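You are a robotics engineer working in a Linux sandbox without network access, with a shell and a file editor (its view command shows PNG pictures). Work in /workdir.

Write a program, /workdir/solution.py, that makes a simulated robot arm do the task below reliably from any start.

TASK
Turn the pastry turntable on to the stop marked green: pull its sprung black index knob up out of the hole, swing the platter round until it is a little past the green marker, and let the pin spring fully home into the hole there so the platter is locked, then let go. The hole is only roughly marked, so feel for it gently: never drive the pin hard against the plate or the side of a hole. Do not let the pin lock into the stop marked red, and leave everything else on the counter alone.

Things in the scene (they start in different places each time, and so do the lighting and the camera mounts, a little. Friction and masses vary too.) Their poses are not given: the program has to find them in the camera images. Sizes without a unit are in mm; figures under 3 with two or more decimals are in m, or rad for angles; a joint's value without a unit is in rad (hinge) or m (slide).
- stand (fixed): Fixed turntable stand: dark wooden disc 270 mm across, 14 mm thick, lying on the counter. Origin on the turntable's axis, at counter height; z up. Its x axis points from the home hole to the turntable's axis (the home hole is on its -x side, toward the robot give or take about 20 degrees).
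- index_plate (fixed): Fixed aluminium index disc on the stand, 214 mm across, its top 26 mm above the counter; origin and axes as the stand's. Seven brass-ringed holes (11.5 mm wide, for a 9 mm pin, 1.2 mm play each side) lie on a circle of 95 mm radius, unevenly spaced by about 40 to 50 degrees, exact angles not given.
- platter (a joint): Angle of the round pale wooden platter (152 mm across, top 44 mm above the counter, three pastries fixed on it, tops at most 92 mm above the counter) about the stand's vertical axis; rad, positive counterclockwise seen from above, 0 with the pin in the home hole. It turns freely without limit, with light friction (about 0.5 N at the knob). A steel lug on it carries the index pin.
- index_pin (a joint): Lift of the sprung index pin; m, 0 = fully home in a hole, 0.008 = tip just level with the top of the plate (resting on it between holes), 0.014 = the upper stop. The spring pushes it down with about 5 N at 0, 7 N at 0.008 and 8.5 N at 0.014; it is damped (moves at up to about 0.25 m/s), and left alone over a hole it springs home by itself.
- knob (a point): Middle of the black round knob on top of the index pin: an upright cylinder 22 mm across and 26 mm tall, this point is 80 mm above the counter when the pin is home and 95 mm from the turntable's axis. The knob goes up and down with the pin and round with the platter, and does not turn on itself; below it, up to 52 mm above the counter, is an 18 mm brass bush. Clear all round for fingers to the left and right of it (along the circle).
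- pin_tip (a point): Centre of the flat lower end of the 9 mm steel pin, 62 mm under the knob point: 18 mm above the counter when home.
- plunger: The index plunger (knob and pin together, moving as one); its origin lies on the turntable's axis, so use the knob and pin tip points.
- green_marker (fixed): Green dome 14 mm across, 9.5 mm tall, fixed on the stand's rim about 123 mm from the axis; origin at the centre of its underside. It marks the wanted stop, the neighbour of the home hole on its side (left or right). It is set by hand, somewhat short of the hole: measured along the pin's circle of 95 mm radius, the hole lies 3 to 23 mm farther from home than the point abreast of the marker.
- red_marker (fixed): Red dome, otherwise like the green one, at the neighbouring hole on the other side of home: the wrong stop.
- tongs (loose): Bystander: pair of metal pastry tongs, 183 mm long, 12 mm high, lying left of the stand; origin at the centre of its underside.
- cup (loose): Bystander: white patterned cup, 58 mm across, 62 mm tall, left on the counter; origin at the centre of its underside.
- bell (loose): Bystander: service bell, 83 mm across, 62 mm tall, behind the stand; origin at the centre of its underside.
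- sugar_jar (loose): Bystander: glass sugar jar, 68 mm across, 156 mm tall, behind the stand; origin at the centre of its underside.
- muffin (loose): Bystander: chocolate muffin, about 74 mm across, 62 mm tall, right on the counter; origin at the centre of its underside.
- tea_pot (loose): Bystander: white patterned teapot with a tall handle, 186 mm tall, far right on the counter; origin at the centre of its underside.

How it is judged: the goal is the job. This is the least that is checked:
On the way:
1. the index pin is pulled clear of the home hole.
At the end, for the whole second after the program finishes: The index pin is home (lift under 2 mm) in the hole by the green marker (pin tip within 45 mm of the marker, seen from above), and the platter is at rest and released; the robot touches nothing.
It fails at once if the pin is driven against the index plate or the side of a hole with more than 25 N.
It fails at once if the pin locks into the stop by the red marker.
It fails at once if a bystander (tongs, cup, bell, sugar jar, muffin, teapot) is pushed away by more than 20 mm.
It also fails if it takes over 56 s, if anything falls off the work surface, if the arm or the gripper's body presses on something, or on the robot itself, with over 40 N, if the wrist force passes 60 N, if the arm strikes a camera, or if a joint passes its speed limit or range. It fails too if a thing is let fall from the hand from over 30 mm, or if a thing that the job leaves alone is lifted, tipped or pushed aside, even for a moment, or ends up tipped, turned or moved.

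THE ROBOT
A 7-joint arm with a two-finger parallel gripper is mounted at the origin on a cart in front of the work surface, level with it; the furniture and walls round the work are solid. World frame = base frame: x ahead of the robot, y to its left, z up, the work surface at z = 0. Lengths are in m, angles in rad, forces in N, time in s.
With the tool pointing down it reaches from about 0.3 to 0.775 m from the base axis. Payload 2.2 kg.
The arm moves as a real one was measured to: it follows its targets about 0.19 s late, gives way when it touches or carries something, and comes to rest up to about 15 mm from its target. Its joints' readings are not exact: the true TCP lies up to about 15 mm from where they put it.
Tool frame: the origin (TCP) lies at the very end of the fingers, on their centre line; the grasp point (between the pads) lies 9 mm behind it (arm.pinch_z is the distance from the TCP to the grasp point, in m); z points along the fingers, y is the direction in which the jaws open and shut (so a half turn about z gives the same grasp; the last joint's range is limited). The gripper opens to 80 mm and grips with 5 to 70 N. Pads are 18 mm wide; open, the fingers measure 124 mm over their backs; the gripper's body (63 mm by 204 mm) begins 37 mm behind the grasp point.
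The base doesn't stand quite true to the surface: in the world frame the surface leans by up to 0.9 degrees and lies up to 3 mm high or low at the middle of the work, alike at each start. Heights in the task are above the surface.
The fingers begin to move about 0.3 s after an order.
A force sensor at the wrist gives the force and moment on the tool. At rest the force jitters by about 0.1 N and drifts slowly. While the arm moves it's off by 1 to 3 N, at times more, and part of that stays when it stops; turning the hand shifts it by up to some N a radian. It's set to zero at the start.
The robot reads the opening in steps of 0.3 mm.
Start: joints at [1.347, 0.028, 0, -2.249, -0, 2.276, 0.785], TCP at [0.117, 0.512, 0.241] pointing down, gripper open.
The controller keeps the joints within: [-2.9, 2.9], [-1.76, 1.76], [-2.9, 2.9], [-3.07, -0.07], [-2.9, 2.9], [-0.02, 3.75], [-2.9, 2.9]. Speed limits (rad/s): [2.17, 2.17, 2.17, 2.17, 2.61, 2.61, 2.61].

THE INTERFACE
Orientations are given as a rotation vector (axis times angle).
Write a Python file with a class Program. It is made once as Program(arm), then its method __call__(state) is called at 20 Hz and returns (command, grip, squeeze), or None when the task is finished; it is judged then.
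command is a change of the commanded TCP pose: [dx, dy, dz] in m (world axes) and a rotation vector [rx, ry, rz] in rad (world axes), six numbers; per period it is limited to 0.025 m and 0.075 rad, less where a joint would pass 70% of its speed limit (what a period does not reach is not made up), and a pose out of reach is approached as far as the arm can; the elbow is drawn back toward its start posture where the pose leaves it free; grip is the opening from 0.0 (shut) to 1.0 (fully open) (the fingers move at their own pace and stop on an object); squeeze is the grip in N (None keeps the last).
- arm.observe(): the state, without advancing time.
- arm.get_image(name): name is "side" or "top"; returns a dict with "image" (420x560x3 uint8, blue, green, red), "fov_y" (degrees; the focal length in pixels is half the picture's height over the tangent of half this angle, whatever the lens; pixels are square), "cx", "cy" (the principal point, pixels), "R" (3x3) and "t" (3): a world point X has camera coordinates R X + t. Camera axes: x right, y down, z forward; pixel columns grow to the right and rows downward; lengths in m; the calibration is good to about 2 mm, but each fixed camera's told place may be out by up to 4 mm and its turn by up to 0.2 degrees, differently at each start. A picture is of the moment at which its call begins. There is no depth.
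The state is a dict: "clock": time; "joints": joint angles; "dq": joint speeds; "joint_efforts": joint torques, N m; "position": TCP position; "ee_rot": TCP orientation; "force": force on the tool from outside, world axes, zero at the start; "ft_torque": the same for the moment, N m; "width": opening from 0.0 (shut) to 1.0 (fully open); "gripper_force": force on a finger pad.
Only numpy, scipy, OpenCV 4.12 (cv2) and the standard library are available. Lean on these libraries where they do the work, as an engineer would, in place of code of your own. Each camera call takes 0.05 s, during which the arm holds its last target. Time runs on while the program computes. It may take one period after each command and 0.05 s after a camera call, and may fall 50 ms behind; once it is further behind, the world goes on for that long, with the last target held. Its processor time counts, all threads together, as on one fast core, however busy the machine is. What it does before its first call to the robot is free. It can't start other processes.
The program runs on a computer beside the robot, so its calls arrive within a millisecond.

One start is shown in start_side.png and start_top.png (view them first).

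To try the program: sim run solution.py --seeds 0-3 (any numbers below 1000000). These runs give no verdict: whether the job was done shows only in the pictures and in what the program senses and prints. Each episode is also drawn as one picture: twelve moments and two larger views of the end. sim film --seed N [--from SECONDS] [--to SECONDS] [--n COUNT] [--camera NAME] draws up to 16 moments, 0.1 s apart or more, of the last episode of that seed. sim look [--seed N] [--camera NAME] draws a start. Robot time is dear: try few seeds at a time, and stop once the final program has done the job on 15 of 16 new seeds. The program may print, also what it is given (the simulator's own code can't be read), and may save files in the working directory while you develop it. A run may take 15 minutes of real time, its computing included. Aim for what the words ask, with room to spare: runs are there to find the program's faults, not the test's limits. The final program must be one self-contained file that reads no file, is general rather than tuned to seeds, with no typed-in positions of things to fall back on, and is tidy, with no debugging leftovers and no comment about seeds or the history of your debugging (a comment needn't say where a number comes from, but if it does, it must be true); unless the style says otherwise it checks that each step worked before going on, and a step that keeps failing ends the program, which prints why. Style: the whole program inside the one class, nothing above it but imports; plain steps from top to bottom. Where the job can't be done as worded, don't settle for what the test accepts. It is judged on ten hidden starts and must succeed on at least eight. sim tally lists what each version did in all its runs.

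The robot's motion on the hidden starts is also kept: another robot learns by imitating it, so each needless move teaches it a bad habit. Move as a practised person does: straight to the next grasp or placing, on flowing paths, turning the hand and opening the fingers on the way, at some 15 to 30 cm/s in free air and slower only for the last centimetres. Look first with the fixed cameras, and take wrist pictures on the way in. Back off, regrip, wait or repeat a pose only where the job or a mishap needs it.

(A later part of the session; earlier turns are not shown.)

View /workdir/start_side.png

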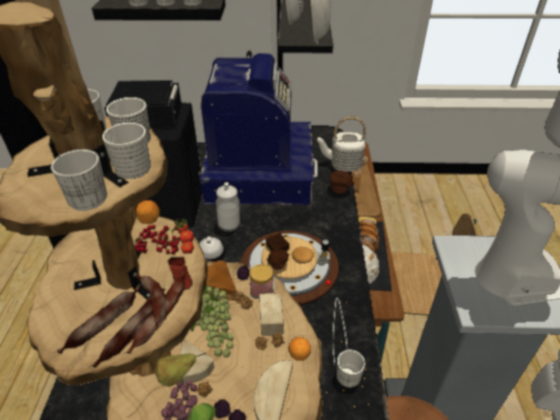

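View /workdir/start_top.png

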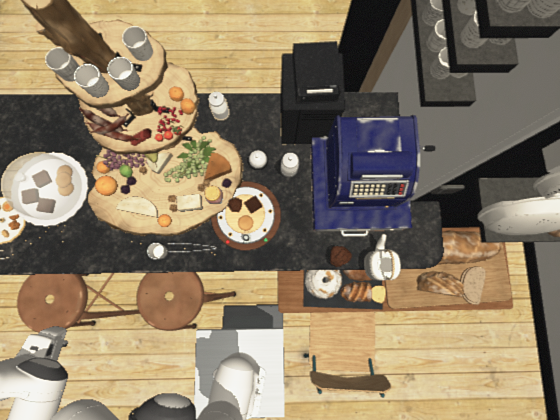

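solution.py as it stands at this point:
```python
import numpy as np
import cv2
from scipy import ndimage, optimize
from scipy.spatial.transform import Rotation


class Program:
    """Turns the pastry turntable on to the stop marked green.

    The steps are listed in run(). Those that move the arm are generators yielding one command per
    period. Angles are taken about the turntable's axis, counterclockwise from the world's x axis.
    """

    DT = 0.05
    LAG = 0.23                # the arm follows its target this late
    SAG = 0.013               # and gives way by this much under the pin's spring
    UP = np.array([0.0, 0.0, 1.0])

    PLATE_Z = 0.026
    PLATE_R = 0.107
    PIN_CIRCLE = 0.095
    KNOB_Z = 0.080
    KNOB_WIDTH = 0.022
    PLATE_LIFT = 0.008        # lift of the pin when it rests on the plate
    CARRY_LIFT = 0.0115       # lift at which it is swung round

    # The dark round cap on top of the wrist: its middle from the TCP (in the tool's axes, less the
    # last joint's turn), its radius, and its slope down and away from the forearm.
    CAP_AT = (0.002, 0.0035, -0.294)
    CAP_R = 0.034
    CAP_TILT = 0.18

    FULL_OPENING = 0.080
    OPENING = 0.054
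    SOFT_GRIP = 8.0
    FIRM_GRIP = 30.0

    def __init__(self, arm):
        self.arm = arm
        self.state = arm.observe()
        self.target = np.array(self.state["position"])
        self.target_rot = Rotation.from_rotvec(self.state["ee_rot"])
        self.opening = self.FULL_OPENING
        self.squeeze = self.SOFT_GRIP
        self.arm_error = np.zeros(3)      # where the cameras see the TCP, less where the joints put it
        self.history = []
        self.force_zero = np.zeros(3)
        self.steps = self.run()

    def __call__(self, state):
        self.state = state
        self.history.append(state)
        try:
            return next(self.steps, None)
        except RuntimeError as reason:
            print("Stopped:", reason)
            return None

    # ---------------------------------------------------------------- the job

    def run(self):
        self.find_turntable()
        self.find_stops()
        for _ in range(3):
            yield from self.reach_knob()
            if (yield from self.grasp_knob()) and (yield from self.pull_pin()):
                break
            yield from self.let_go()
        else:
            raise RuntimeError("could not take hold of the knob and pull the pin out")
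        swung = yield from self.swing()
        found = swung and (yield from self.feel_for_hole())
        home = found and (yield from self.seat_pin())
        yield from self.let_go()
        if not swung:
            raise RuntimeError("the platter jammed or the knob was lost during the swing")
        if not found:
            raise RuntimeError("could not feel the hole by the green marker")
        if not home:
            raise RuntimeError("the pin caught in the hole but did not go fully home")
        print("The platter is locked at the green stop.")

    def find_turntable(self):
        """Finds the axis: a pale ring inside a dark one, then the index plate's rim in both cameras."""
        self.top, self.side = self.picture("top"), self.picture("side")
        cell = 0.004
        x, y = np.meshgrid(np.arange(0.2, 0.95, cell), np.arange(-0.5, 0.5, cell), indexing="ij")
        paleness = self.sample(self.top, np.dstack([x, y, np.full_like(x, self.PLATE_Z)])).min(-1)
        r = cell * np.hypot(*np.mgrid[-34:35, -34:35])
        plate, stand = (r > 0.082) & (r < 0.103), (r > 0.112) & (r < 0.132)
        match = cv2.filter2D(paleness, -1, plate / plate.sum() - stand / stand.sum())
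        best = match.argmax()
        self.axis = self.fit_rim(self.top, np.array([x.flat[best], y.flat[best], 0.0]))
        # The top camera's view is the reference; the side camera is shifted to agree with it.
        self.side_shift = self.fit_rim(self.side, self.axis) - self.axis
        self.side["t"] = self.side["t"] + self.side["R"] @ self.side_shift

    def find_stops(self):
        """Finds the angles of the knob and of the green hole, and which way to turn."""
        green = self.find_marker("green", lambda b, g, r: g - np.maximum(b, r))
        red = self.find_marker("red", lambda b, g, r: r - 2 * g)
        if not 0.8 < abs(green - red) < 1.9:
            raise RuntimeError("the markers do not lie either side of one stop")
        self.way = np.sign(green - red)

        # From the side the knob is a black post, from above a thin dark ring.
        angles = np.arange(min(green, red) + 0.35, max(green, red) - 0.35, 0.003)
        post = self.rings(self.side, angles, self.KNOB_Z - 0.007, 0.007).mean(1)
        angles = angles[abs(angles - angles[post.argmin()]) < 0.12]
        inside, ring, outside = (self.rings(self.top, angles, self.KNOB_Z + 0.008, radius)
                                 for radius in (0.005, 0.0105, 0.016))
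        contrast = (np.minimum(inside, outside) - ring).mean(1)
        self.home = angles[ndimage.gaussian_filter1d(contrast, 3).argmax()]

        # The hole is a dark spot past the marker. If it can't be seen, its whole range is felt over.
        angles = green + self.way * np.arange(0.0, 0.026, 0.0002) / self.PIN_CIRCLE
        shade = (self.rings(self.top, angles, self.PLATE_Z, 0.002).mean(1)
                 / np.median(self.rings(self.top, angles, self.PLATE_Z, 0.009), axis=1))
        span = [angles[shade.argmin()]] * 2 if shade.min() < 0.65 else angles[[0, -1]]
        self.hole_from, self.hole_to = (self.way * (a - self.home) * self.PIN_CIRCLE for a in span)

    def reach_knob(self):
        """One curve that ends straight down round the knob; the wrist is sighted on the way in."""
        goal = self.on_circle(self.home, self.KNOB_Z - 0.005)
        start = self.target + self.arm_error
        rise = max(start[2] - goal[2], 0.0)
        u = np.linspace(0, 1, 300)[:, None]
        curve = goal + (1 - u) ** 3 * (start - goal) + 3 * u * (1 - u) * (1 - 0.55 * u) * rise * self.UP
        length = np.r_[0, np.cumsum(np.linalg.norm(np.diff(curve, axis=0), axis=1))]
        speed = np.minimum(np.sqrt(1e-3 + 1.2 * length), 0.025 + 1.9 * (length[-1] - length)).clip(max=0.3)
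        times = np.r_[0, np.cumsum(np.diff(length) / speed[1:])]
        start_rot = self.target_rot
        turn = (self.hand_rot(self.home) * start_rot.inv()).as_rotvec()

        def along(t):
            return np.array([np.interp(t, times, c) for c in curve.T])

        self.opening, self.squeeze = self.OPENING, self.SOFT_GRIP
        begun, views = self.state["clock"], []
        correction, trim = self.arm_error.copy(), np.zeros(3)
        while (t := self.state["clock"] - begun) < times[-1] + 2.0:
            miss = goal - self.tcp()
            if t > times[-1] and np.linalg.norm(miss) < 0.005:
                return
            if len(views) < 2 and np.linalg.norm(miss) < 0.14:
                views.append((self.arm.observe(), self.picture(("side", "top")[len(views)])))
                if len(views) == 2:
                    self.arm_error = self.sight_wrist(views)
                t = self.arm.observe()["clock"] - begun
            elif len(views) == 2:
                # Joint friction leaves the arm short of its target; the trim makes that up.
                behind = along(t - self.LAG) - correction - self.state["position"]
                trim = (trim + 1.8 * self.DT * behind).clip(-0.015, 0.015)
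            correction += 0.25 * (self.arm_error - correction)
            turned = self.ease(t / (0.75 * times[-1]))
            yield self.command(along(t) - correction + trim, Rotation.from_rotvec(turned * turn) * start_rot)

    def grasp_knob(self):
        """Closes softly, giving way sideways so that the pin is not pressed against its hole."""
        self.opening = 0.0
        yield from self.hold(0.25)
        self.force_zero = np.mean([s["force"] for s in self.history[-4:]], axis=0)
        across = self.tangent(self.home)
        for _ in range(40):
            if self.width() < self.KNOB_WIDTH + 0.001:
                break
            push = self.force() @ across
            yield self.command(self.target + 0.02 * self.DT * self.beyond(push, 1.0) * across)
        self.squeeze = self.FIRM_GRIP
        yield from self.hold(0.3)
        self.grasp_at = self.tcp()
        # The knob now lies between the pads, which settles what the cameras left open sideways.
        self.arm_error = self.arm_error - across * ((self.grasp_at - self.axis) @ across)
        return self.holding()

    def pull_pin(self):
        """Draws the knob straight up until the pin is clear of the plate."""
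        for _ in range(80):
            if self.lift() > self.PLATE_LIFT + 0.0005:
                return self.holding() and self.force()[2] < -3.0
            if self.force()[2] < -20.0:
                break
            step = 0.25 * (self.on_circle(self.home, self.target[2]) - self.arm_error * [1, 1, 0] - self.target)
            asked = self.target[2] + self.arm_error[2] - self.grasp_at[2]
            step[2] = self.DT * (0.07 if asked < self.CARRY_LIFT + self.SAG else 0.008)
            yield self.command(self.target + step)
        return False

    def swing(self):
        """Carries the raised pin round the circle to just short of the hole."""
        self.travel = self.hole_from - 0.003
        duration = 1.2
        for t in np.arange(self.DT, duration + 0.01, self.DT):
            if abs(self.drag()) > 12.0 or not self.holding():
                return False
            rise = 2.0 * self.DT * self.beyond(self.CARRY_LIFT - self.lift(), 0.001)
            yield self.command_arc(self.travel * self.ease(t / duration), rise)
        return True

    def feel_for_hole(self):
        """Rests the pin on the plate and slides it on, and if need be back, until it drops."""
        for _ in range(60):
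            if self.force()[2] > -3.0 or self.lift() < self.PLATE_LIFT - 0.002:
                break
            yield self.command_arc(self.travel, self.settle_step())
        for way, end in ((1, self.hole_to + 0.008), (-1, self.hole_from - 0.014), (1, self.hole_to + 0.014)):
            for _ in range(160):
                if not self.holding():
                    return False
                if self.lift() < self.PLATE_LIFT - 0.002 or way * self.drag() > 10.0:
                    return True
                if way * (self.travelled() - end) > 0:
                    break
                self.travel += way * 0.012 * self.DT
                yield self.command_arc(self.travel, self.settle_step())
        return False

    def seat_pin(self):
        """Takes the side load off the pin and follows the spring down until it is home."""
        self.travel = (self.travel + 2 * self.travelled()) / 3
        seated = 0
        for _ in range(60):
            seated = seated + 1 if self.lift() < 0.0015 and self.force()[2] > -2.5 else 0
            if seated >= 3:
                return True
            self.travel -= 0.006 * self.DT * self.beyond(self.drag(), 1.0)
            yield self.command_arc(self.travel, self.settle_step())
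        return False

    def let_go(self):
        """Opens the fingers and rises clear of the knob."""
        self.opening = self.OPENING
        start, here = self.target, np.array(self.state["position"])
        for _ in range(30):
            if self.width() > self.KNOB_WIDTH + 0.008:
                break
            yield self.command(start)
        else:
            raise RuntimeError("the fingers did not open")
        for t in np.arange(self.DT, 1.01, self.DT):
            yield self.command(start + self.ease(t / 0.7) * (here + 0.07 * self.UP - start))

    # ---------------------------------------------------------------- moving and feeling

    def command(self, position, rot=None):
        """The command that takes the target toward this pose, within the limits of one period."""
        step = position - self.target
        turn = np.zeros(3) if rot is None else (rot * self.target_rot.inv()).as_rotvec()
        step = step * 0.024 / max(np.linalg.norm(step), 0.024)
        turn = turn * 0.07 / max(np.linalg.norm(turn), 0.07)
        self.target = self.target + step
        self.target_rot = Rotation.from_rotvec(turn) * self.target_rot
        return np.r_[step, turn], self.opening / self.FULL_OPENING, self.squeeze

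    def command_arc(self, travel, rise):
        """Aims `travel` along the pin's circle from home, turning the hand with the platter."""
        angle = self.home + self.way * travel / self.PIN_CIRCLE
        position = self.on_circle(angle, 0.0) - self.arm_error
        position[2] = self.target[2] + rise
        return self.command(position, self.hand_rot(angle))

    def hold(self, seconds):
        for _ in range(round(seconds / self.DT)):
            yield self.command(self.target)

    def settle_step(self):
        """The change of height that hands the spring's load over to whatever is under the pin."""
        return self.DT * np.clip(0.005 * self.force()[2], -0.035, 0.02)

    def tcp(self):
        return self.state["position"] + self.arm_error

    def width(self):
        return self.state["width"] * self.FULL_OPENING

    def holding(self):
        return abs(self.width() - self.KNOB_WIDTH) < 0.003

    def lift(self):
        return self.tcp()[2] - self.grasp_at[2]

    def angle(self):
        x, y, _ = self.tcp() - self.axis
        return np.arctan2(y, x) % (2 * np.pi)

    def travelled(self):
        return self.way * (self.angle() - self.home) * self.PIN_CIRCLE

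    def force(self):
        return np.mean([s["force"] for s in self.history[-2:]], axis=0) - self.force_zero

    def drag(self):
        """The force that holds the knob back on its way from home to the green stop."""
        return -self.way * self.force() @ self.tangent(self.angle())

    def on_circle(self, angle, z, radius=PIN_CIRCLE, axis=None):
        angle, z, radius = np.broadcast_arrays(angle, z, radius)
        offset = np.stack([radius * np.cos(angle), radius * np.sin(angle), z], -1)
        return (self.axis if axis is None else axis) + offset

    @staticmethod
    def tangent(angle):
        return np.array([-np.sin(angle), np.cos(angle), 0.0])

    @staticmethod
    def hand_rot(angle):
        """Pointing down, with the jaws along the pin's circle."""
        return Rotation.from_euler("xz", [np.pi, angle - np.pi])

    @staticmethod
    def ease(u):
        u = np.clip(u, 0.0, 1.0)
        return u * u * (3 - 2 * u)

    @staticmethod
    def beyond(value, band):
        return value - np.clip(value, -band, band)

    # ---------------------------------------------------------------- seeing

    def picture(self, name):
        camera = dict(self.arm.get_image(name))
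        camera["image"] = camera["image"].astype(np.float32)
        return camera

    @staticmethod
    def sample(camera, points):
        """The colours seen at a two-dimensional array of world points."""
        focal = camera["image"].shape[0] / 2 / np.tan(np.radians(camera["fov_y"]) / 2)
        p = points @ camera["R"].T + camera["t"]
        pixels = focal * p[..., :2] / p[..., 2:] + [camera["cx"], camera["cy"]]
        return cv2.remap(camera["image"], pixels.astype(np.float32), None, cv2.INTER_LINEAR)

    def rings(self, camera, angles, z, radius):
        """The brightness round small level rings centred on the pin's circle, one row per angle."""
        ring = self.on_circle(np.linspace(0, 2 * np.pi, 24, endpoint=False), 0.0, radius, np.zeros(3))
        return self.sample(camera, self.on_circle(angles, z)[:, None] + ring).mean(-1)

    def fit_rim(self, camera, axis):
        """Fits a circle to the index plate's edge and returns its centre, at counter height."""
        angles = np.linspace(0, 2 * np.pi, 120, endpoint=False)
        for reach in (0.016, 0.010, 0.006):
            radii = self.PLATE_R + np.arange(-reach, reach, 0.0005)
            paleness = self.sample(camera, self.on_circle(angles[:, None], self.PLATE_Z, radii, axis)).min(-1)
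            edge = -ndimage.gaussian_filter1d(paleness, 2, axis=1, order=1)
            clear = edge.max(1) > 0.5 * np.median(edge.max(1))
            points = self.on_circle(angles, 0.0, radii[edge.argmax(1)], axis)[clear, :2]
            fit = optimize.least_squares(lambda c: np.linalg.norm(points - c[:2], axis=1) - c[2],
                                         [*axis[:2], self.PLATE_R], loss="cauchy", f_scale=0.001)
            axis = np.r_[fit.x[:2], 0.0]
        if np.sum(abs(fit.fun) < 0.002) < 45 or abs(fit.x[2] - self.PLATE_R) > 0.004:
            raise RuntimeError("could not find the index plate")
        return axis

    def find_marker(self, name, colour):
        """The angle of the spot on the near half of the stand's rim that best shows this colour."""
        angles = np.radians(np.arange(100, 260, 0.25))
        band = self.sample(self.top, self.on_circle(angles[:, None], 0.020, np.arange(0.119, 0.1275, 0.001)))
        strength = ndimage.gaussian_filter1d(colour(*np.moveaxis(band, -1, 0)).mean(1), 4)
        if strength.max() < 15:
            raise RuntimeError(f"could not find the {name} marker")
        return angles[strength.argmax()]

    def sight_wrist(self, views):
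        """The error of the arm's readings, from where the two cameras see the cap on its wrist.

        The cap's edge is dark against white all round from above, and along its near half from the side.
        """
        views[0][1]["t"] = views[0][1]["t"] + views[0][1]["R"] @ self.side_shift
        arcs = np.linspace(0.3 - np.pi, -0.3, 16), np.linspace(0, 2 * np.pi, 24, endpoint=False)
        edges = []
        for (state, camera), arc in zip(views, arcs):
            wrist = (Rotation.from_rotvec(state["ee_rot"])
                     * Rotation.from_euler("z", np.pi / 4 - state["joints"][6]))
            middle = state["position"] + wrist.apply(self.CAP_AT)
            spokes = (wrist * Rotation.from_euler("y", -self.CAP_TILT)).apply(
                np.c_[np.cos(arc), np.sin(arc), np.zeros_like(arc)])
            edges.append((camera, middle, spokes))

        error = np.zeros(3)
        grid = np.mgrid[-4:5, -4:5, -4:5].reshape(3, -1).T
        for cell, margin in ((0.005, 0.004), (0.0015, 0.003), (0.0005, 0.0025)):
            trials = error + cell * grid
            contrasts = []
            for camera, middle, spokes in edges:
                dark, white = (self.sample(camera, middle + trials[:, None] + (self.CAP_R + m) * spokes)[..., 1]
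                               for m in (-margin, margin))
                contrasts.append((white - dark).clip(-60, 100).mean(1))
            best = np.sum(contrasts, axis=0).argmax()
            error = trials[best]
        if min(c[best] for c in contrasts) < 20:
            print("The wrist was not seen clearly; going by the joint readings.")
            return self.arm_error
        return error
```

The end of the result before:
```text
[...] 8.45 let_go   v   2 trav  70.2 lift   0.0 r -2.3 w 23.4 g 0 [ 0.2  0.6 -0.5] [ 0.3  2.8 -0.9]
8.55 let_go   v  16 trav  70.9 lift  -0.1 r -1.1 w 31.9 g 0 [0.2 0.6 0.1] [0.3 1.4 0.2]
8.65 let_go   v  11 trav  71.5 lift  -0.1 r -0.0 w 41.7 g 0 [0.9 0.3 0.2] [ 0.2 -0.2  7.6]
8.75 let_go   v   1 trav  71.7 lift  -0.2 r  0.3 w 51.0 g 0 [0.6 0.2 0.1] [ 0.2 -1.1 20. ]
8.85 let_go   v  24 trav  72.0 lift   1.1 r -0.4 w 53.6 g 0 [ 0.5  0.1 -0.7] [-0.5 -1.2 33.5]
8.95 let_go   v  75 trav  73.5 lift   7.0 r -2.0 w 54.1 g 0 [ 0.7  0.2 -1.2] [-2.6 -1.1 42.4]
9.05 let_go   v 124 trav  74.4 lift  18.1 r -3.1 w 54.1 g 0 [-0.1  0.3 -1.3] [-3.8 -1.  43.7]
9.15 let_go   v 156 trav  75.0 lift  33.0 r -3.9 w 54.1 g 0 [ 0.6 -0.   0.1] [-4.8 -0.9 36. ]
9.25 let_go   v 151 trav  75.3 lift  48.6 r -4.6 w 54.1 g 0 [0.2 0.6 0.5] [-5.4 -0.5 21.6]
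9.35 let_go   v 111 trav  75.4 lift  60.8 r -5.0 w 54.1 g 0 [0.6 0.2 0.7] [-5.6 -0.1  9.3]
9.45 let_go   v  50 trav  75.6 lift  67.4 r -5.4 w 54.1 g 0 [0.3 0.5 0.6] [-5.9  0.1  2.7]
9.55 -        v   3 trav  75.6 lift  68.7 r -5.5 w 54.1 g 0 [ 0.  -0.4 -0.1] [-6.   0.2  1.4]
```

```bash
cd /workdir; python3 - <<'E'
s=open('solution.py').read()
def rep(a,b):
    global s
    assert s.count(a)==1,a
    s=s.replace(a,b)
rep("""            rise = 2.0 * self.DT * self.beyond(self.CARRY_LIFT - self.lift(), 0.001)
""","""            rise = 2.0 * self.DT * self.beyond(self.CARRY_LIFT - self.lift(), 0.001)
            if t < duration / 2:      # joints that move no longer stick, so less pull is needed
                rise -= 0.008 * self.DT
""")
rep("trim + 1.8 * self.DT","trim + 1.3 * self.DT")
open('solution.py','w').write(s)
E
sh mkdev.sh
for k in over blind miss; do sed 's/^class Program(Base):/class Dev(Base):/' dev.py > f_$k.py; done
cat >> f_over.py <<'E'
class Program(Dev):
    def find_stops(s):
        super().find_stops(); s.hole_from+=.014; s.hole_to+=.014
E
cat >> f_blind.py <<'E'
class Program(Dev):
    def rings(s,c,a,z,r):
        v=super().rings(c,a,z,r); return v*0+200 if z==s.PLATE_Z else v
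E
cat >> f_miss.py <<'E'
class Program(Dev):
    def sight_wrist(s,v):
        first=not hasattr(s,'seen'); return super().sight_wrist(v)+(np.array([0,0,-.028]) if first else 0)
E
sim run f_over.py --seeds 11; sim run f_blind.py --seeds 12; sim run f_miss.py --seeds 13
```

```text
seed 11: ran (14.75 s)
  peaks (forces smoothed over 0.04 s; joint_speed as a share of its limit): {'wrist_N': 13.07, 'joint_speed': 0.46}
  printed:
    seen [-7.5  4.5 -0.5] cpu 0.028
    The platter is locked at the green stop.
    hole 82.9 82.9 way -1 home 176.8 axis [ 0.523 -0.124  0.   ] tang fix -0.3
    reach_knob     end 3.55 trav -2.0 lift 4.4 r -1.4 w 54.1 [-1.1 -1.  -1.1] [1.4 1.  1.3]
    grasp_knob     end 4.55 trav -0.3 lift -3.8 r -2.9 w 21.1 [-0.4 -1.7 -0.3] [6.2 0.3 7.6]
    pull_pin       end 5.25 trav -0.4 lift 7.8 r -3.0 w 21.1 [-0.6 -2.1 -8.4] [ 3.9 -0.2  6. ]
    swing          end 6.45 trav 67.0 lift 14.6 r -2.1 w 21.1 [ -5.2  -1.4 -10.4] [-0.5  0.8 -7.6]
    feel_for_hole  end 11.30 trav 69.2 lift 6.1 r -2.3 w 21.1 [-4.  -4.2 -9.2] [1.9 3.  4.8]
    seat_pin       end 11.85 trav 71.1 lift 0.2 r -2.1 w 21.1 [-3.6 -3.7 -4.5] [-1.1 -2.   1.9]
    let_go         end 13.30 trav 78.4 lift 68.4 r -5.7 w 54.1 [-2.  -2.6 -1. ] [0.7 0.5 2.1]
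    -              end 13.35 trav 78.4 lift 68.8 r -5.8 w 54.1 [ 0.1 -0.   0.4] [ 0.1 -0.   0.4]
seed 11 drawn, picture: /workdir/pics/film_54_11.png
1 run
seed 12: ran (11.9 s)
  peaks (forces smoothed over 0.04 s; joint_speed as a share of its limit): {'wrist_N': 8.8, 'joint_speed': 0.34}
  printed:
    seen [-2.5  5.5 -4. ] cpu 0.030
    The platter is locked at the green stop.
    hole 56.9 82.7 way -1 home 198.1 axis [ 0.575 -0.089  0.   ] tang fix -2.8
    reach_knob     end 3.65 trav -1.5 lift 5.4 r -0.0 w 54.1 [-0.8 -1.1 -1.3] [1.8 1.6 0.9]
    grasp_knob     end 4.65 trav -2.7 lift -2.8 r -2.1 w 21.1 [-0.3 -1.3 -0.5] [2.5 0.3 5. ]
    pull_pin       end 5.35 trav -0.9 lift 7.6 r -2.3 w 21.1 [-1.5 -1.3 -7.6] [2.2 0.6 4.7]
    swing          end 6.55 trav 46.8 lift 10.2 r -2.7 w 21.1 [-1.2 -0.8 -8.2] [ 0.   0.3 -6.4]
    feel_for_hole  end 8.70 trav 68.2 lift 6.8 r -2.5 w 21.1 [-5.8 -1.3 -7.9] [1.7 1.8 4.8]
    seat_pin       end 9.00 trav 70.8 lift -0.0 r -2.5 w 21.1 [-5.9 -1.6 -5.7] [-0.8 -0.3  2.8]
    let_go         end 10.45 trav 73.2 lift 68.4 r -8.2 w 54.1 [-1.1 -0.1 -0.6] [0.2 0.5 4.7]
    -              end 10.50 trav 73.2 lift 68.6 r -8.2 w 54.1 [-0.5 -0.   0.7] [-0.5 -0.   0.7]
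seed 12 drawn, picture: /workdir/pics/film_55_12.png
1 run
seed 13: ran (15.2 s)
  peaks (forces smoothed over 0.04 s; joint_speed as a share of its limit): {'wrist_N': 9.5, 'joint_speed': 0.4}
  printed:
    seen [-1.   4.5 -2. ] cpu 0.027
    seen [-0.5  5.  -2.5] cpu 0.028
    The platter is locked at the green stop.
    hole 69.7 69.7 way -1 home 190.2 axis [ 0.569 -0.095  0.   ] tang fix 0.1
    reach_knob     end 7.55 trav 0.8 lift 0.0 r 5.3 w 54.1 [-1.9 -1.3 -1.1] [1.6 1.3 1.6]
    grasp_knob     end 8.55 trav 0.1 lift -3.0 r 2.3 w 21.1 [-0.7 -0.7 -0.5] [1.1 2.7 1.5]
    let_go         end 13.75 trav 75.2 lift 68.6 r -4.5 w 54.1 [-0.9 -0.6 -1.1] [1.9 0.6 3.8]
    pull_pin       end 9.55 trav -0.2 lift 8.4 r 2.0 w 21.1 [ 0.5 -1.  -8.2] [ 2.9 -0.1  2.4]
    swing          end 10.75 trav 58.6 lift 11.8 r 1.3 w 21.1 [-2.4 -1.5 -9.1] [ 2.5  0.6 -6.9]
    feel_for_hole  end 12.05 trav 68.8 lift 6.5 r 1.4 w 21.1 [-3.7 -3.8 -9.3] [ 0.8 -0.3  0.5]
    seat_pin       end 12.30 trav 71.3 lift 0.1 r 1.5 w 21.1 [-3.1 -2.9 -6. ] [2.5 0.4 5.9]
    -              end 13.80 trav 75.1 lift 68.8 r -4.6 w 54.1 [-0.4 -0.2  0.1] [-0.4 -0.2  0.1]
seed 13 drawn, picture: /workdir/pics/film_56_13.png
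1 run
```

```bash
cd /workdir; python3 - <<'E'
s=open('solution.py').read()
def rep(a,b):
    global s
    assert s.count(a)==1,a
    s=s.replace(a,b)
rep("""        home = found and (yield from self.seat_pin())
""","""        seated = found and (yield from self.seat_pin())
        turned, lift = np.degrees(self.angle() - self.home), self.lift()
""")
rep("        if not home:","        if not seated:")
rep("""print("The platter is locked at the green stop.")""","""print(f"Locked at the green stop: turned {turned:.0f} degrees, pin lift {1000 * lift:.1f} mm.")""")
rep("""        self.hole_from, self.hole_to =""","""        # Where the hole may lie, as distances from home along the pin's circle.
        self.hole_from, self.hole_to =""")
open('solution.py','w').write(s)
E
sed -n 1,235p solution.py; sim run solution.py --seeds 100-107 | grep -v "printed:"
```

```text
import numpy as np
import cv2
from scipy import ndimage, optimize
from scipy.spatial.transform import Rotation


class Program:
    """Turns the pastry turntable on to the stop marked green.

    The steps are listed in run(). Those that move the arm are generators yielding one command per
    period. Angles are taken about the turntable's axis, counterclockwise from the world's x axis.
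    """

    DT = 0.05
    LAG = 0.23                # the arm follows its target this late
    SAG = 0.013               # and gives way by this much under the pin's spring
    UP = np.array([0.0, 0.0, 1.0])

    PLATE_Z = 0.026
    PLATE_R = 0.107
    PIN_CIRCLE = 0.095
    KNOB_Z = 0.080
    KNOB_WIDTH = 0.022
    PLATE_LIFT = 0.008        # lift of the pin when it rests on the plate
    CARRY_LIFT = 0.0115       # lift at which it is swung round

    # The dark round cap on top of the wrist: its middle from the TCP (in the tool's axes, less the
    # last joint's turn), its radius, and its slope down and away from the forearm.
    CAP_AT = (0.002, 0.0035, -0.294)
    CAP_R = 0.034
    CAP_TILT = 0.18

    FULL_OPENING = 0.080
    OPENING = 0.054
    SOFT_GRIP = 8.0
    FIRM_GRIP = 30.0

    def __init__(self, arm):
        self.arm = arm
        self.state = arm.observe()
        self.target = np.array(self.state["position"])
        self.target_rot = Rotation.from_rotvec(self.state["ee_rot"])
        self.opening = self.FULL_OPENING
        self.squeeze = self.SOFT_GRIP
        self.arm_error = np.zeros(3)      # where the cameras see the TCP, less where the joints put it
        self.history = []
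        self.force_zero = np.zeros(3)
        self.steps = self.run()

    def __call__(self, state):
        self.state = state
        self.history.append(state)
        try:
            return next(self.steps, None)
        except RuntimeError as reason:
            print("Stopped:", reason)
            return None

    # ---------------------------------------------------------------- the job

    def run(self):
        self.find_turntable()
        self.find_stops()
        for _ in range(3):
            yield from self.reach_knob()
            if (yield from self.grasp_knob()) and (yield from self.pull_pin()):
                break
            yield from self.let_go()
        else:
            raise RuntimeError("could not take hold of the knob and pull the pin out")
        swung = yield from self.swing()
        found = swung and (yield from self.feel_for_hole())
        seated = found and (yield from self.seat_pin())
        turned, lift = np.degrees(self.angle() - self.home), self.lift()
        yield from self.let_go()
        if not swung:
            raise RuntimeError("the platter jammed or the knob was lost during the swing")
        if not found:
            raise RuntimeError("could not feel the hole by the green marker")
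        if not seated:
            raise RuntimeError("the pin caught in the hole but did not go fully home")
        print(f"Locked at the green stop: turned {turned:.0f} degrees, pin lift {1000 * lift:.1f} mm.")

    def find_turntable(self):
        """Finds the axis: a pale ring inside a dark one, then the index plate's rim in both cameras."""
        self.top, self.side = self.picture("top"), self.picture("side")
        cell = 0.004
        x, y = np.meshgrid(np.arange(0.2, 0.95, cell), np.arange(-0.5, 0.5, cell), indexing="ij")
        paleness = self.sample(self.top, np.dstack([x, y, np.full_like(x, self.PLATE_Z)])).min(-1)
        r = cell * np.hypot(*np.mgrid[-34:35, -34:35])
        plate, stand = (r > 0.082) & (r < 0.103), (r > 0.112) & (r < 0.132)
        match = cv2.filter2D(paleness, -1, plate / plate.sum() - stand / stand.sum())
        best = match.argmax()
        self.axis = self.fit_rim(self.top, np.array([x.flat[best], y.flat[best], 0.0]))
        # The top camera's view is the reference; the side camera is shifted to agree with it.
        self.side_shift = self.fit_rim(self.side, self.axis) - self.axis
        self.side["t"] = self.side["t"] + self.side["R"] @ self.side_shift

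    def find_stops(self):
        """Finds the angles of the knob and of the green hole, and which way to turn."""
        green = self.find_marker("green", lambda b, g, r: g - np.maximum(b, r))
        red = self.find_marker("red", lambda b, g, r: r - 2 * g)
        if not 0.8 < abs(green - red) < 1.9:
            raise RuntimeError("the markers do not lie either side of one stop")
        self.way = np.sign(green - red)

        # From the side the knob is a black post, from above a thin dark ring.
        angles = np.arange(min(green, red) + 0.35, max(green, red) - 0.35, 0.003)
        post = self.rings(self.side, angles, self.KNOB_Z - 0.007, 0.007).mean(1)
        angles = angles[abs(angles - angles[post.argmin()]) < 0.12]
        inside, ring, outside = (self.rings(self.top, angles, self.KNOB_Z + 0.008, radius)
                                 for radius in (0.005, 0.0105, 0.016))
        contrast = (np.minimum(inside, outside) - ring).mean(1)
        self.home = angles[ndimage.gaussian_filter1d(contrast, 3).argmax()]

        # The hole is a dark spot past the marker. If it can't be seen, its whole range is felt over.
        angles = green + self.way * np.arange(0.0, 0.026, 0.0002) / self.PIN_CIRCLE
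        shade = (self.rings(self.top, angles, self.PLATE_Z, 0.002).mean(1)
                 / np.median(self.rings(self.top, angles, self.PLATE_Z, 0.009), axis=1))
        span = [angles[shade.argmin()]] * 2 if shade.min() < 0.65 else angles[[0, -1]]
        # Where the hole may lie, as distances from home along the pin's circle.
        self.hole_from, self.hole_to = (self.way * (a - self.home) * self.PIN_CIRCLE for a in span)

    def reach_knob(self):
        """One curve that ends straight down round the knob; the wrist is sighted on the way in."""
        goal = self.on_circle(self.home, self.KNOB_Z - 0.005)
        start = self.target + self.arm_error
        rise = max(start[2] - goal[2], 0.0)
        u = np.linspace(0, 1, 300)[:, None]
        curve = goal + (1 - u) ** 3 * (start - goal) + 3 * u * (1 - u) * (1 - 0.55 * u) * rise * self.UP
        length = np.r_[0, np.cumsum(np.linalg.norm(np.diff(curve, axis=0), axis=1))]
        speed = np.minimum(np.sqrt(1e-3 + 1.2 * length), 0.025 + 1.9 * (length[-1] - length)).clip(max=0.3)
        times = np.r_[0, np.cumsum(np.diff(length) / speed[1:])]
        start_rot = self.target_rot
        turn = (self.hand_rot(self.home) * start_rot.inv()).as_rotvec()

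        def along(t):
            return np.array([np.interp(t, times, c) for c in curve.T])

        self.opening, self.squeeze = self.OPENING, self.SOFT_GRIP
        begun, views = self.state["clock"], []
        correction, trim = self.arm_error.copy(), np.zeros(3)
        while (t := self.state["clock"] - begun) < times[-1] + 2.0:
            miss = goal - self.tcp()
            if t > times[-1] and np.linalg.norm(miss) < 0.005:
                return
            if len(views) < 2 and np.linalg.norm(miss) < 0.14:
                views.append((self.arm.observe(), self.picture(("side", "top")[len(views)])))
                if len(views) == 2:
                    self.arm_error = self.sight_wrist(views)
                t = self.arm.observe()["clock"] - begun
            elif len(views) == 2:
                # Joint friction leaves the arm short of its target; the trim makes that up.
                behind = along(t - self.LAG) - correction - self.state["position"]
                trim = (trim + 1.3 * self.DT * behind).clip(-0.015, 0.015)
            correction += 0.25 * (self.arm_error - correction)
            turned = self.ease(t / (0.75 * times[-1]))
            yield self.command(along(t) - correction + trim, Rotation.from_rotvec(turned * turn) * start_rot)

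    def grasp_knob(self):
        """Closes softly, giving way sideways so that the pin is not pressed against its hole."""
        self.opening = 0.0
        yield from self.hold(0.25)
        self.force_zero = np.mean([s["force"] for s in self.history[-4:]], axis=0)
        across = self.tangent(self.home)
        for _ in range(40):
            if self.width() < self.KNOB_WIDTH + 0.001:
                break
            push = self.force() @ across
            yield self.command(self.target + 0.02 * self.DT * self.beyond(push, 1.0) * across)
        self.squeeze = self.FIRM_GRIP
        yield from self.hold(0.3)
        self.grasp_at = self.tcp()
        # The knob now lies between the pads, which settles what the cameras left open sideways.
        self.arm_error = self.arm_error - across * ((self.grasp_at - self.axis) @ across)
        return self.holding()

    def pull_pin(self):
        """Draws the knob straight up until the pin is clear of the plate."""
        for _ in range(80):
            if self.lift() > self.PLATE_LIFT + 0.0005:
                return self.holding() and self.force()[2] < -3.0
            if self.force()[2] < -20.0:
                break
            step = 0.25 * (self.on_circle(self.home, self.target[2]) - self.arm_error * [1, 1, 0] - self.target)
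            asked = self.target[2] + self.arm_error[2] - self.grasp_at[2]
            step[2] = self.DT * (0.07 if asked < self.CARRY_LIFT + self.SAG else 0.008)
            yield self.command(self.target + step)
        return False

    def swing(self):
        """Carries the raised pin round the circle to just short of the hole."""
        self.travel = self.hole_from - 0.003
        duration = 1.2
        for t in np.arange(self.DT, duration + 0.01, self.DT):
            if abs(self.drag()) > 12.0 or not self.holding():
                return False
            rise = 2.0 * self.DT * self.beyond(self.CARRY_LIFT - self.lift(), 0.001)
            if t < duration / 2:      # joints that move no longer stick, so less pull is needed
                rise -= 0.008 * self.DT
            yield self.command_arc(self.travel * self.ease(t / duration), rise)
        return True

    def feel_for_hole(self):
        """Rests the pin on the plate and slides it on, and if need be back, until it drops."""
        for _ in range(60):
            if self.force()[2] > -3.0 or self.lift() < self.PLATE_LIFT - 0.002:
                break
            yield self.command_arc(self.travel, self.settle_step())
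        for way, end in ((1, self.hole_to + 0.008), (-1, self.hole_from - 0.014), (1, self.hole_to + 0.014)):
            for _ in range(160):
                if not self.holding():
                    return False
                if self.lift() < self.PLATE_LIFT - 0.002 or way * self.drag() > 10.0:
                    return True
                if way * (self.travelled() - end) > 0:
                    break
                self.travel += way * 0.012 * self.DT
                yield self.command_arc(self.travel, self.settle_step())
        return False

    def seat_pin(self):
        """Takes the side load off the pin and follows the spring down until it is home."""
        self.travel = (self.travel + 2 * self.travelled()) / 3
        seated = 0
        for _ in range(60):
            seated = seated + 1 if self.lift() < 0.0015 and self.force()[2] > -2.5 else 0
            if seated >= 3:
                return True
            self.travel -= 0.006 * self.DT * self.beyond(self.drag(), 1.0)
            yield self.command_arc(self.travel, self.settle_step())
        return False

    def let_go(self):
        """Opens the fingers and rises clear of the knob."""
seed 100: ran (10.95 s)
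  peaks (forces smoothed over 0.04 s; joint_speed as a share of its limit): {'wrist_N': 12.31, 'joint_speed': 0.39}
    Locked at the green stop: turned 47 degrees, pin lift -0.2 mm.
seed 101: ran (10.6 s)
  peaks (forces smoothed over 0.04 s; joint_speed as a share of its limit): {'wrist_N': 13.29, 'joint_speed': 0.36}
    Locked at the green stop: turned -42 degrees, pin lift 0.1 mm.
seed 102: ran (10.85 s)
  peaks (forces smoothed over 0.04 s; joint_speed as a share of its limit): {'wrist_N': 12.92, 'joint_speed': 0.4}
    Locked at the green stop: turned 47 degrees, pin lift -0.2 mm.
seed 103: ran (10.75 s)
  peaks (forces smoothed over 0.04 s; joint_speed as a share of its limit): {'wrist_N': 13.75, 'joint_speed': 0.39}
    Locked at the green stop: turned -43 degrees, pin lift 0.1 mm.
seed 104: ran (10.65 s)
  peaks (forces smoothed over 0.04 s; joint_speed as a share of its limit): {'wrist_N': 13.17, 'joint_speed': 0.36}
    Locked at the green stop: turned -43 degrees, pin lift 0.1 mm.
seed 105: ran (10.8 s)
  peaks (forces smoothed over 0.04 s; joint_speed as a share of its limit): {'wrist_N': 15.24, 'joint_speed': 0.43}
    Locked at the green stop: turned 48 degrees, pin lift -0.5 mm.
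seed 106: ran (10.85 s)
  peaks (forces smoothed over 0.04 s; joint_speed as a share of its limit): {'wrist_N': 15.4, 'joint_speed': 0.42}
    Locked at the green stop: turned 48 degrees, pin lift -0.2 mm.
seed 107: ran (10.75 s)
  peaks (forces smoothed over 0.04 s; joint_speed as a share of its limit): {'wrist_N': 13.02, 'joint_speed': 0.39}
    Locked at the green stop: turned 47 degrees, pin lift -0.1 mm.
seed 100 drawn, picture: /workdir/pics/film_64_100.png
seed 101 drawn, picture: /workdir/pics/film_64_101.png
seed 102 drawn, picture: /workdir/pics/film_64_102.png
seed 103 drawn, picture: /workdir/pics/film_64_103.png
seed 104 drawn, picture: /workdir/pics/film_64_104.png
seed 105 drawn, picture: /workdir/pics/film_64_105.png
seed 106 drawn, picture: /workdir/pics/film_64_106.png
seed 107 drawn, picture: /workdir/pics/film_64_107.png
8 run
```

```bash
cd /workdir; python3 - <<'E'
s=open('solution.py').read()
def rep(a,b):
    global s
    assert s.count(a)==1,a
    s=s.replace(a,b)
rep("""            yield from self.reach_knob()
            if (yield from self.grasp_knob()) and (yield from self.pull_pin()):
""","""            reached = yield from self.reach_knob()
            grasped = reached and (yield from self.grasp_knob())
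            pulled = grasped and (yield from self.pull_pin())
            if pulled:
""")
rep("""< 0.005:
                return
""","""< 0.005:
                return True
            if self.force()[2] > 10.0:      # a finger has come down on something
                break
""")
rep("""Rotation.from_rotvec(turned * turn) * start_rot)
""","""Rotation.from_rotvec(turned * turn) * start_rot)
        return False
""")
open('solution.py','w').write(s)
E
sim run solution.py --seeds 200-215 | grep -v "printed:\|drawn"; ls pics | tail -16
```

View /workdir/pics/film_64_101.png

```text
seed 200: ran (11.0 s)
  peaks (forces smoothed over 0.04 s; joint_speed as a share of its limit): {'wrist_N': 9.98, 'joint_speed': 0.38}
    Locked at the green stop: turned -43 degrees, pin lift 0.0 mm.
seed 201: ran (10.8 s)
  peaks (forces smoothed over 0.04 s; joint_speed as a share of its limit): {'wrist_N': 15.04, 'joint_speed': 0.42}
    Locked at the green stop: turned 48 degrees, pin lift -0.0 mm.
seed 202: ran (10.45 s)
  peaks (forces smoothed over 0.04 s; joint_speed as a share of its limit): {'wrist_N': 14.92, 'joint_speed': 0.43}
    Locked at the green stop: turned 48 degrees, pin lift -0.4 mm.
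seed 203: ran (10.6 s)
  peaks (forces smoothed over 0.04 s; joint_speed as a share of its limit): {'wrist_N': 15.53, 'joint_speed': 0.42}
    Locked at the green stop: turned 46 degrees, pin lift -0.1 mm.
seed 204: ran (10.45 s)
  peaks (forces smoothed over 0.04 s; joint_speed as a share of its limit): {'wrist_N': 13.61, 'joint_speed': 0.37}
    Locked at the green stop: turned -43 degrees, pin lift 0.1 mm.
seed 205: ran (10.6 s)
  peaks (forces smoothed over 0.04 s; joint_speed as a share of its limit): {'wrist_N': 13.81, 'joint_speed': 0.36}
    Locked at the green stop: turned -43 degrees, pin lift 0.1 mm.
seed 206: ran (11.1 s)
  peaks (forces smoothed over 0.04 s; joint_speed as a share of its limit): {'wrist_N': 9.65, 'joint_speed': 0.39}
    Locked at the green stop: turned -44 degrees, pin lift 0.0 mm.
seed 207: ran (10.7 s)
  peaks (forces smoothed over 0.04 s; joint_speed as a share of its limit): {'wrist_N': 14.29, 'joint_speed': 0.37}
    Locked at the green stop: turned -42 degrees, pin lift 0.0 mm.
seed 208: ran (11.05 s)
  peaks (forces smoothed over 0.04 s; joint_speed as a share of its limit): {'wrist_N': 14.51, 'joint_speed': 0.4}
    Locked at the green stop: turned 46 degrees, pin lift -0.1 mm.
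seed 209: ran (10.8 s)
  peaks (forces smoothed over 0.04 s; joint_speed as a share of its limit): {'wrist_N': 10.13, 'joint_speed': 0.39}
    Locked at the green stop: turned -43 degrees, pin lift 0.1 mm.
seed 210: ran (10.85 s)
  peaks (forces smoothed over 0.04 s; joint_speed as a share of its limit): {'wrist_N': 14.12, 'joint_speed': 0.42}
    Locked at the green stop: turned 47 degrees, pin lift -0.3 mm.
seed 211: ran (10.85 s)
  peaks (forces smoothed over 0.04 s; joint_speed as a share of its limit): {'wrist_N': 14.48, 'joint_speed': 0.42}
    Locked at the green stop: turned 48 degrees, pin lift -0.1 mm.
seed 212: ran (10.75 s)
  peaks (forces smoothed over 0.04 s; joint_speed as a share of its limit): {'wrist_N': 13.88, 'joint_speed': 0.41}
    Locked at the green stop: turned 47 degrees, pin lift -0.0 mm.
seed 213: ran (10.9 s)
  peaks (forces smoothed over 0.04 s; joint_speed as a share of its limit): {'wrist_N': 14.51, 'joint_speed': 0.42}
    Locked at the green stop: turned 48 degrees, pin lift -0.3 mm.
seed 214: ran (10.55 s)
  peaks (forces smoothed over 0.04 s; joint_speed as a share of its limit): {'wrist_N': 14.92, 'joint_speed': 0.39}
    Locked at the green stop: turned 47 degrees, pin lift -0.0 mm.
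seed 215: ran (10.5 s)
  peaks (forces smoothed over 0.04 s; joint_speed as a share of its limit): {'wrist_N': 13.53, 'joint_speed': 0.37}
    Locked at the green stop: turned -43 degrees, pin lift 0.2 mm.
16 run
film_80_204.png
film_80_205.png
film_80_206.png
film_80_207.png
film_80_208.png
film_80_209.png
film_80_210.png
film_80_211.png
film_80_212.png
film_80_213.png
film_80_214.png
film_80_215.png
film_8_1.png
film_8_2.png
film_8_3.png
film_9_0.png
```

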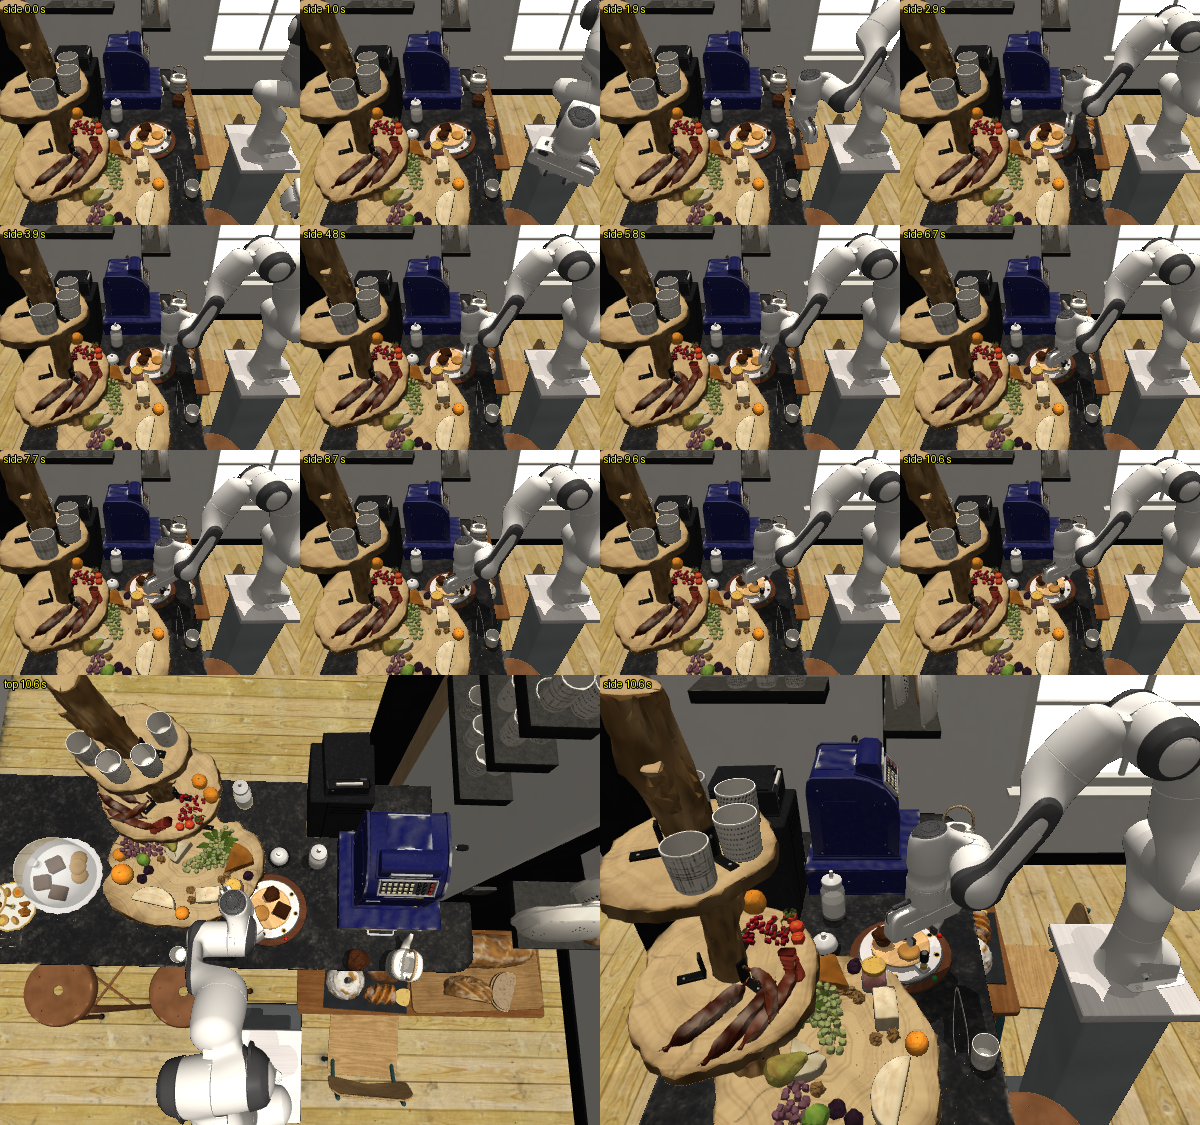

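```bash
cd /workdir; python3 - <<'E'
import cv2,numpy as np
T=[cv2.resize(cv2.imread(f'pics/film_80_{s}.png')[850:1080,800:1030],None,fx=1.6,fy=1.6,interpolation=cv2.INTER_CUBIC) for s in range(200,216)]
cv2.imwrite('a.png',np.vstack([np.hstack(T[i:i+4]) for i in range(0,16,4)]))
E
sim tally solution.py; rm -f f_*.py exp1.py exp2.py
```

View /workdir/a.png

```text
versions 1-1: 4 runs
version 2, exp1.py: 1 runs, on seeds 0; peak wrist force 1 N, highest fall 0 mm, largest shift of a thing to be left alone 1 mm
version 3, exp2.py: 3 runs, on seeds 1-3; peak wrist force 20 N, highest fall 0 mm, largest shift of a thing to be left alone 1 mm
version 4, dev.py: 1 runs, on seeds 0; peak wrist force 19 N, highest fall 0 mm, largest shift of a thing to be left alone 1 mm
version 5, cap.py: 20 runs, on seeds 4-23; peak wrist force 0 N, highest fall 0 mm, largest shift of a thing to be left alone 1 mm
version 6, cap.py: 14 runs, on seeds 4-17; peak wrist force 0 N, highest fall 0 mm, largest shift of a thing to be left alone 1 mm
version 7, dev.py: 4 runs, on seeds 1-4; peak wrist force 15 N, highest fall 0 mm, largest shift of a thing to be left alone 1 mm
version 8, dev.py: 6 runs, on seeds 5-10; peak wrist force 17 N, highest fall 0 mm, largest shift of a thing to be left alone 1 mm
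version 9, f_over.py: 1 runs, on seeds 11; peak wrist force 13 N, highest fall 0 mm, largest shift of a thing to be left alone 1 mm
version 10, f_blind.py: 1 runs, on seeds 12; peak wrist force 9 N, highest fall 0 mm, largest shift of a thing to be left alone 1 mm
version 11, f_miss.py: 1 runs, on seeds 13; peak wrist force 10 N, highest fall 0 mm, largest shift of a thing to be left alone 1 mm
version 12, solution.py: 8 runs, on seeds 100-107; peak wrist force 15 N, highest fall 0 mm, largest shift of a thing to be left alone 1 mm
version 13, solution.py as it stands: 16 runs, on seeds 200-215; peak wrist force 16 N, highest fall 0 mm, largest shift of a thing to be left alone 1 mm
```

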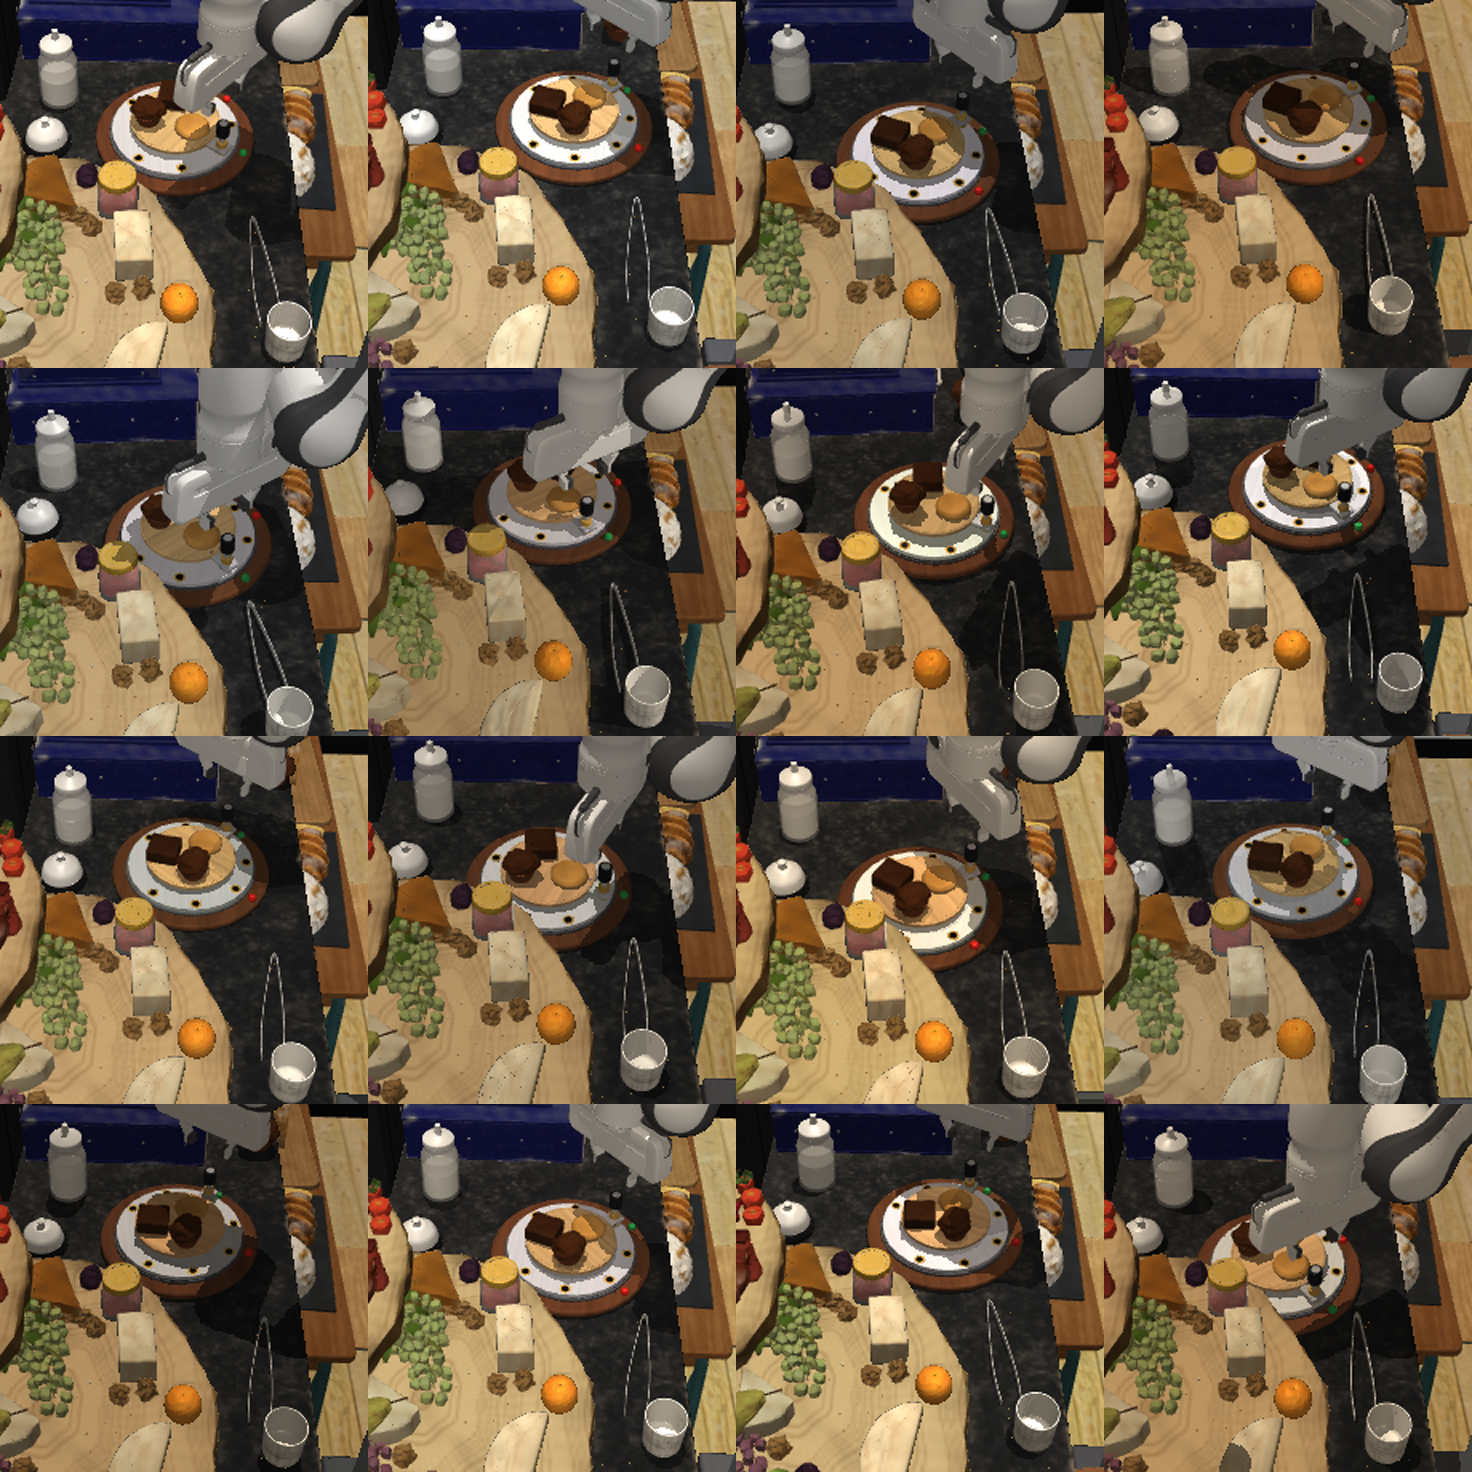

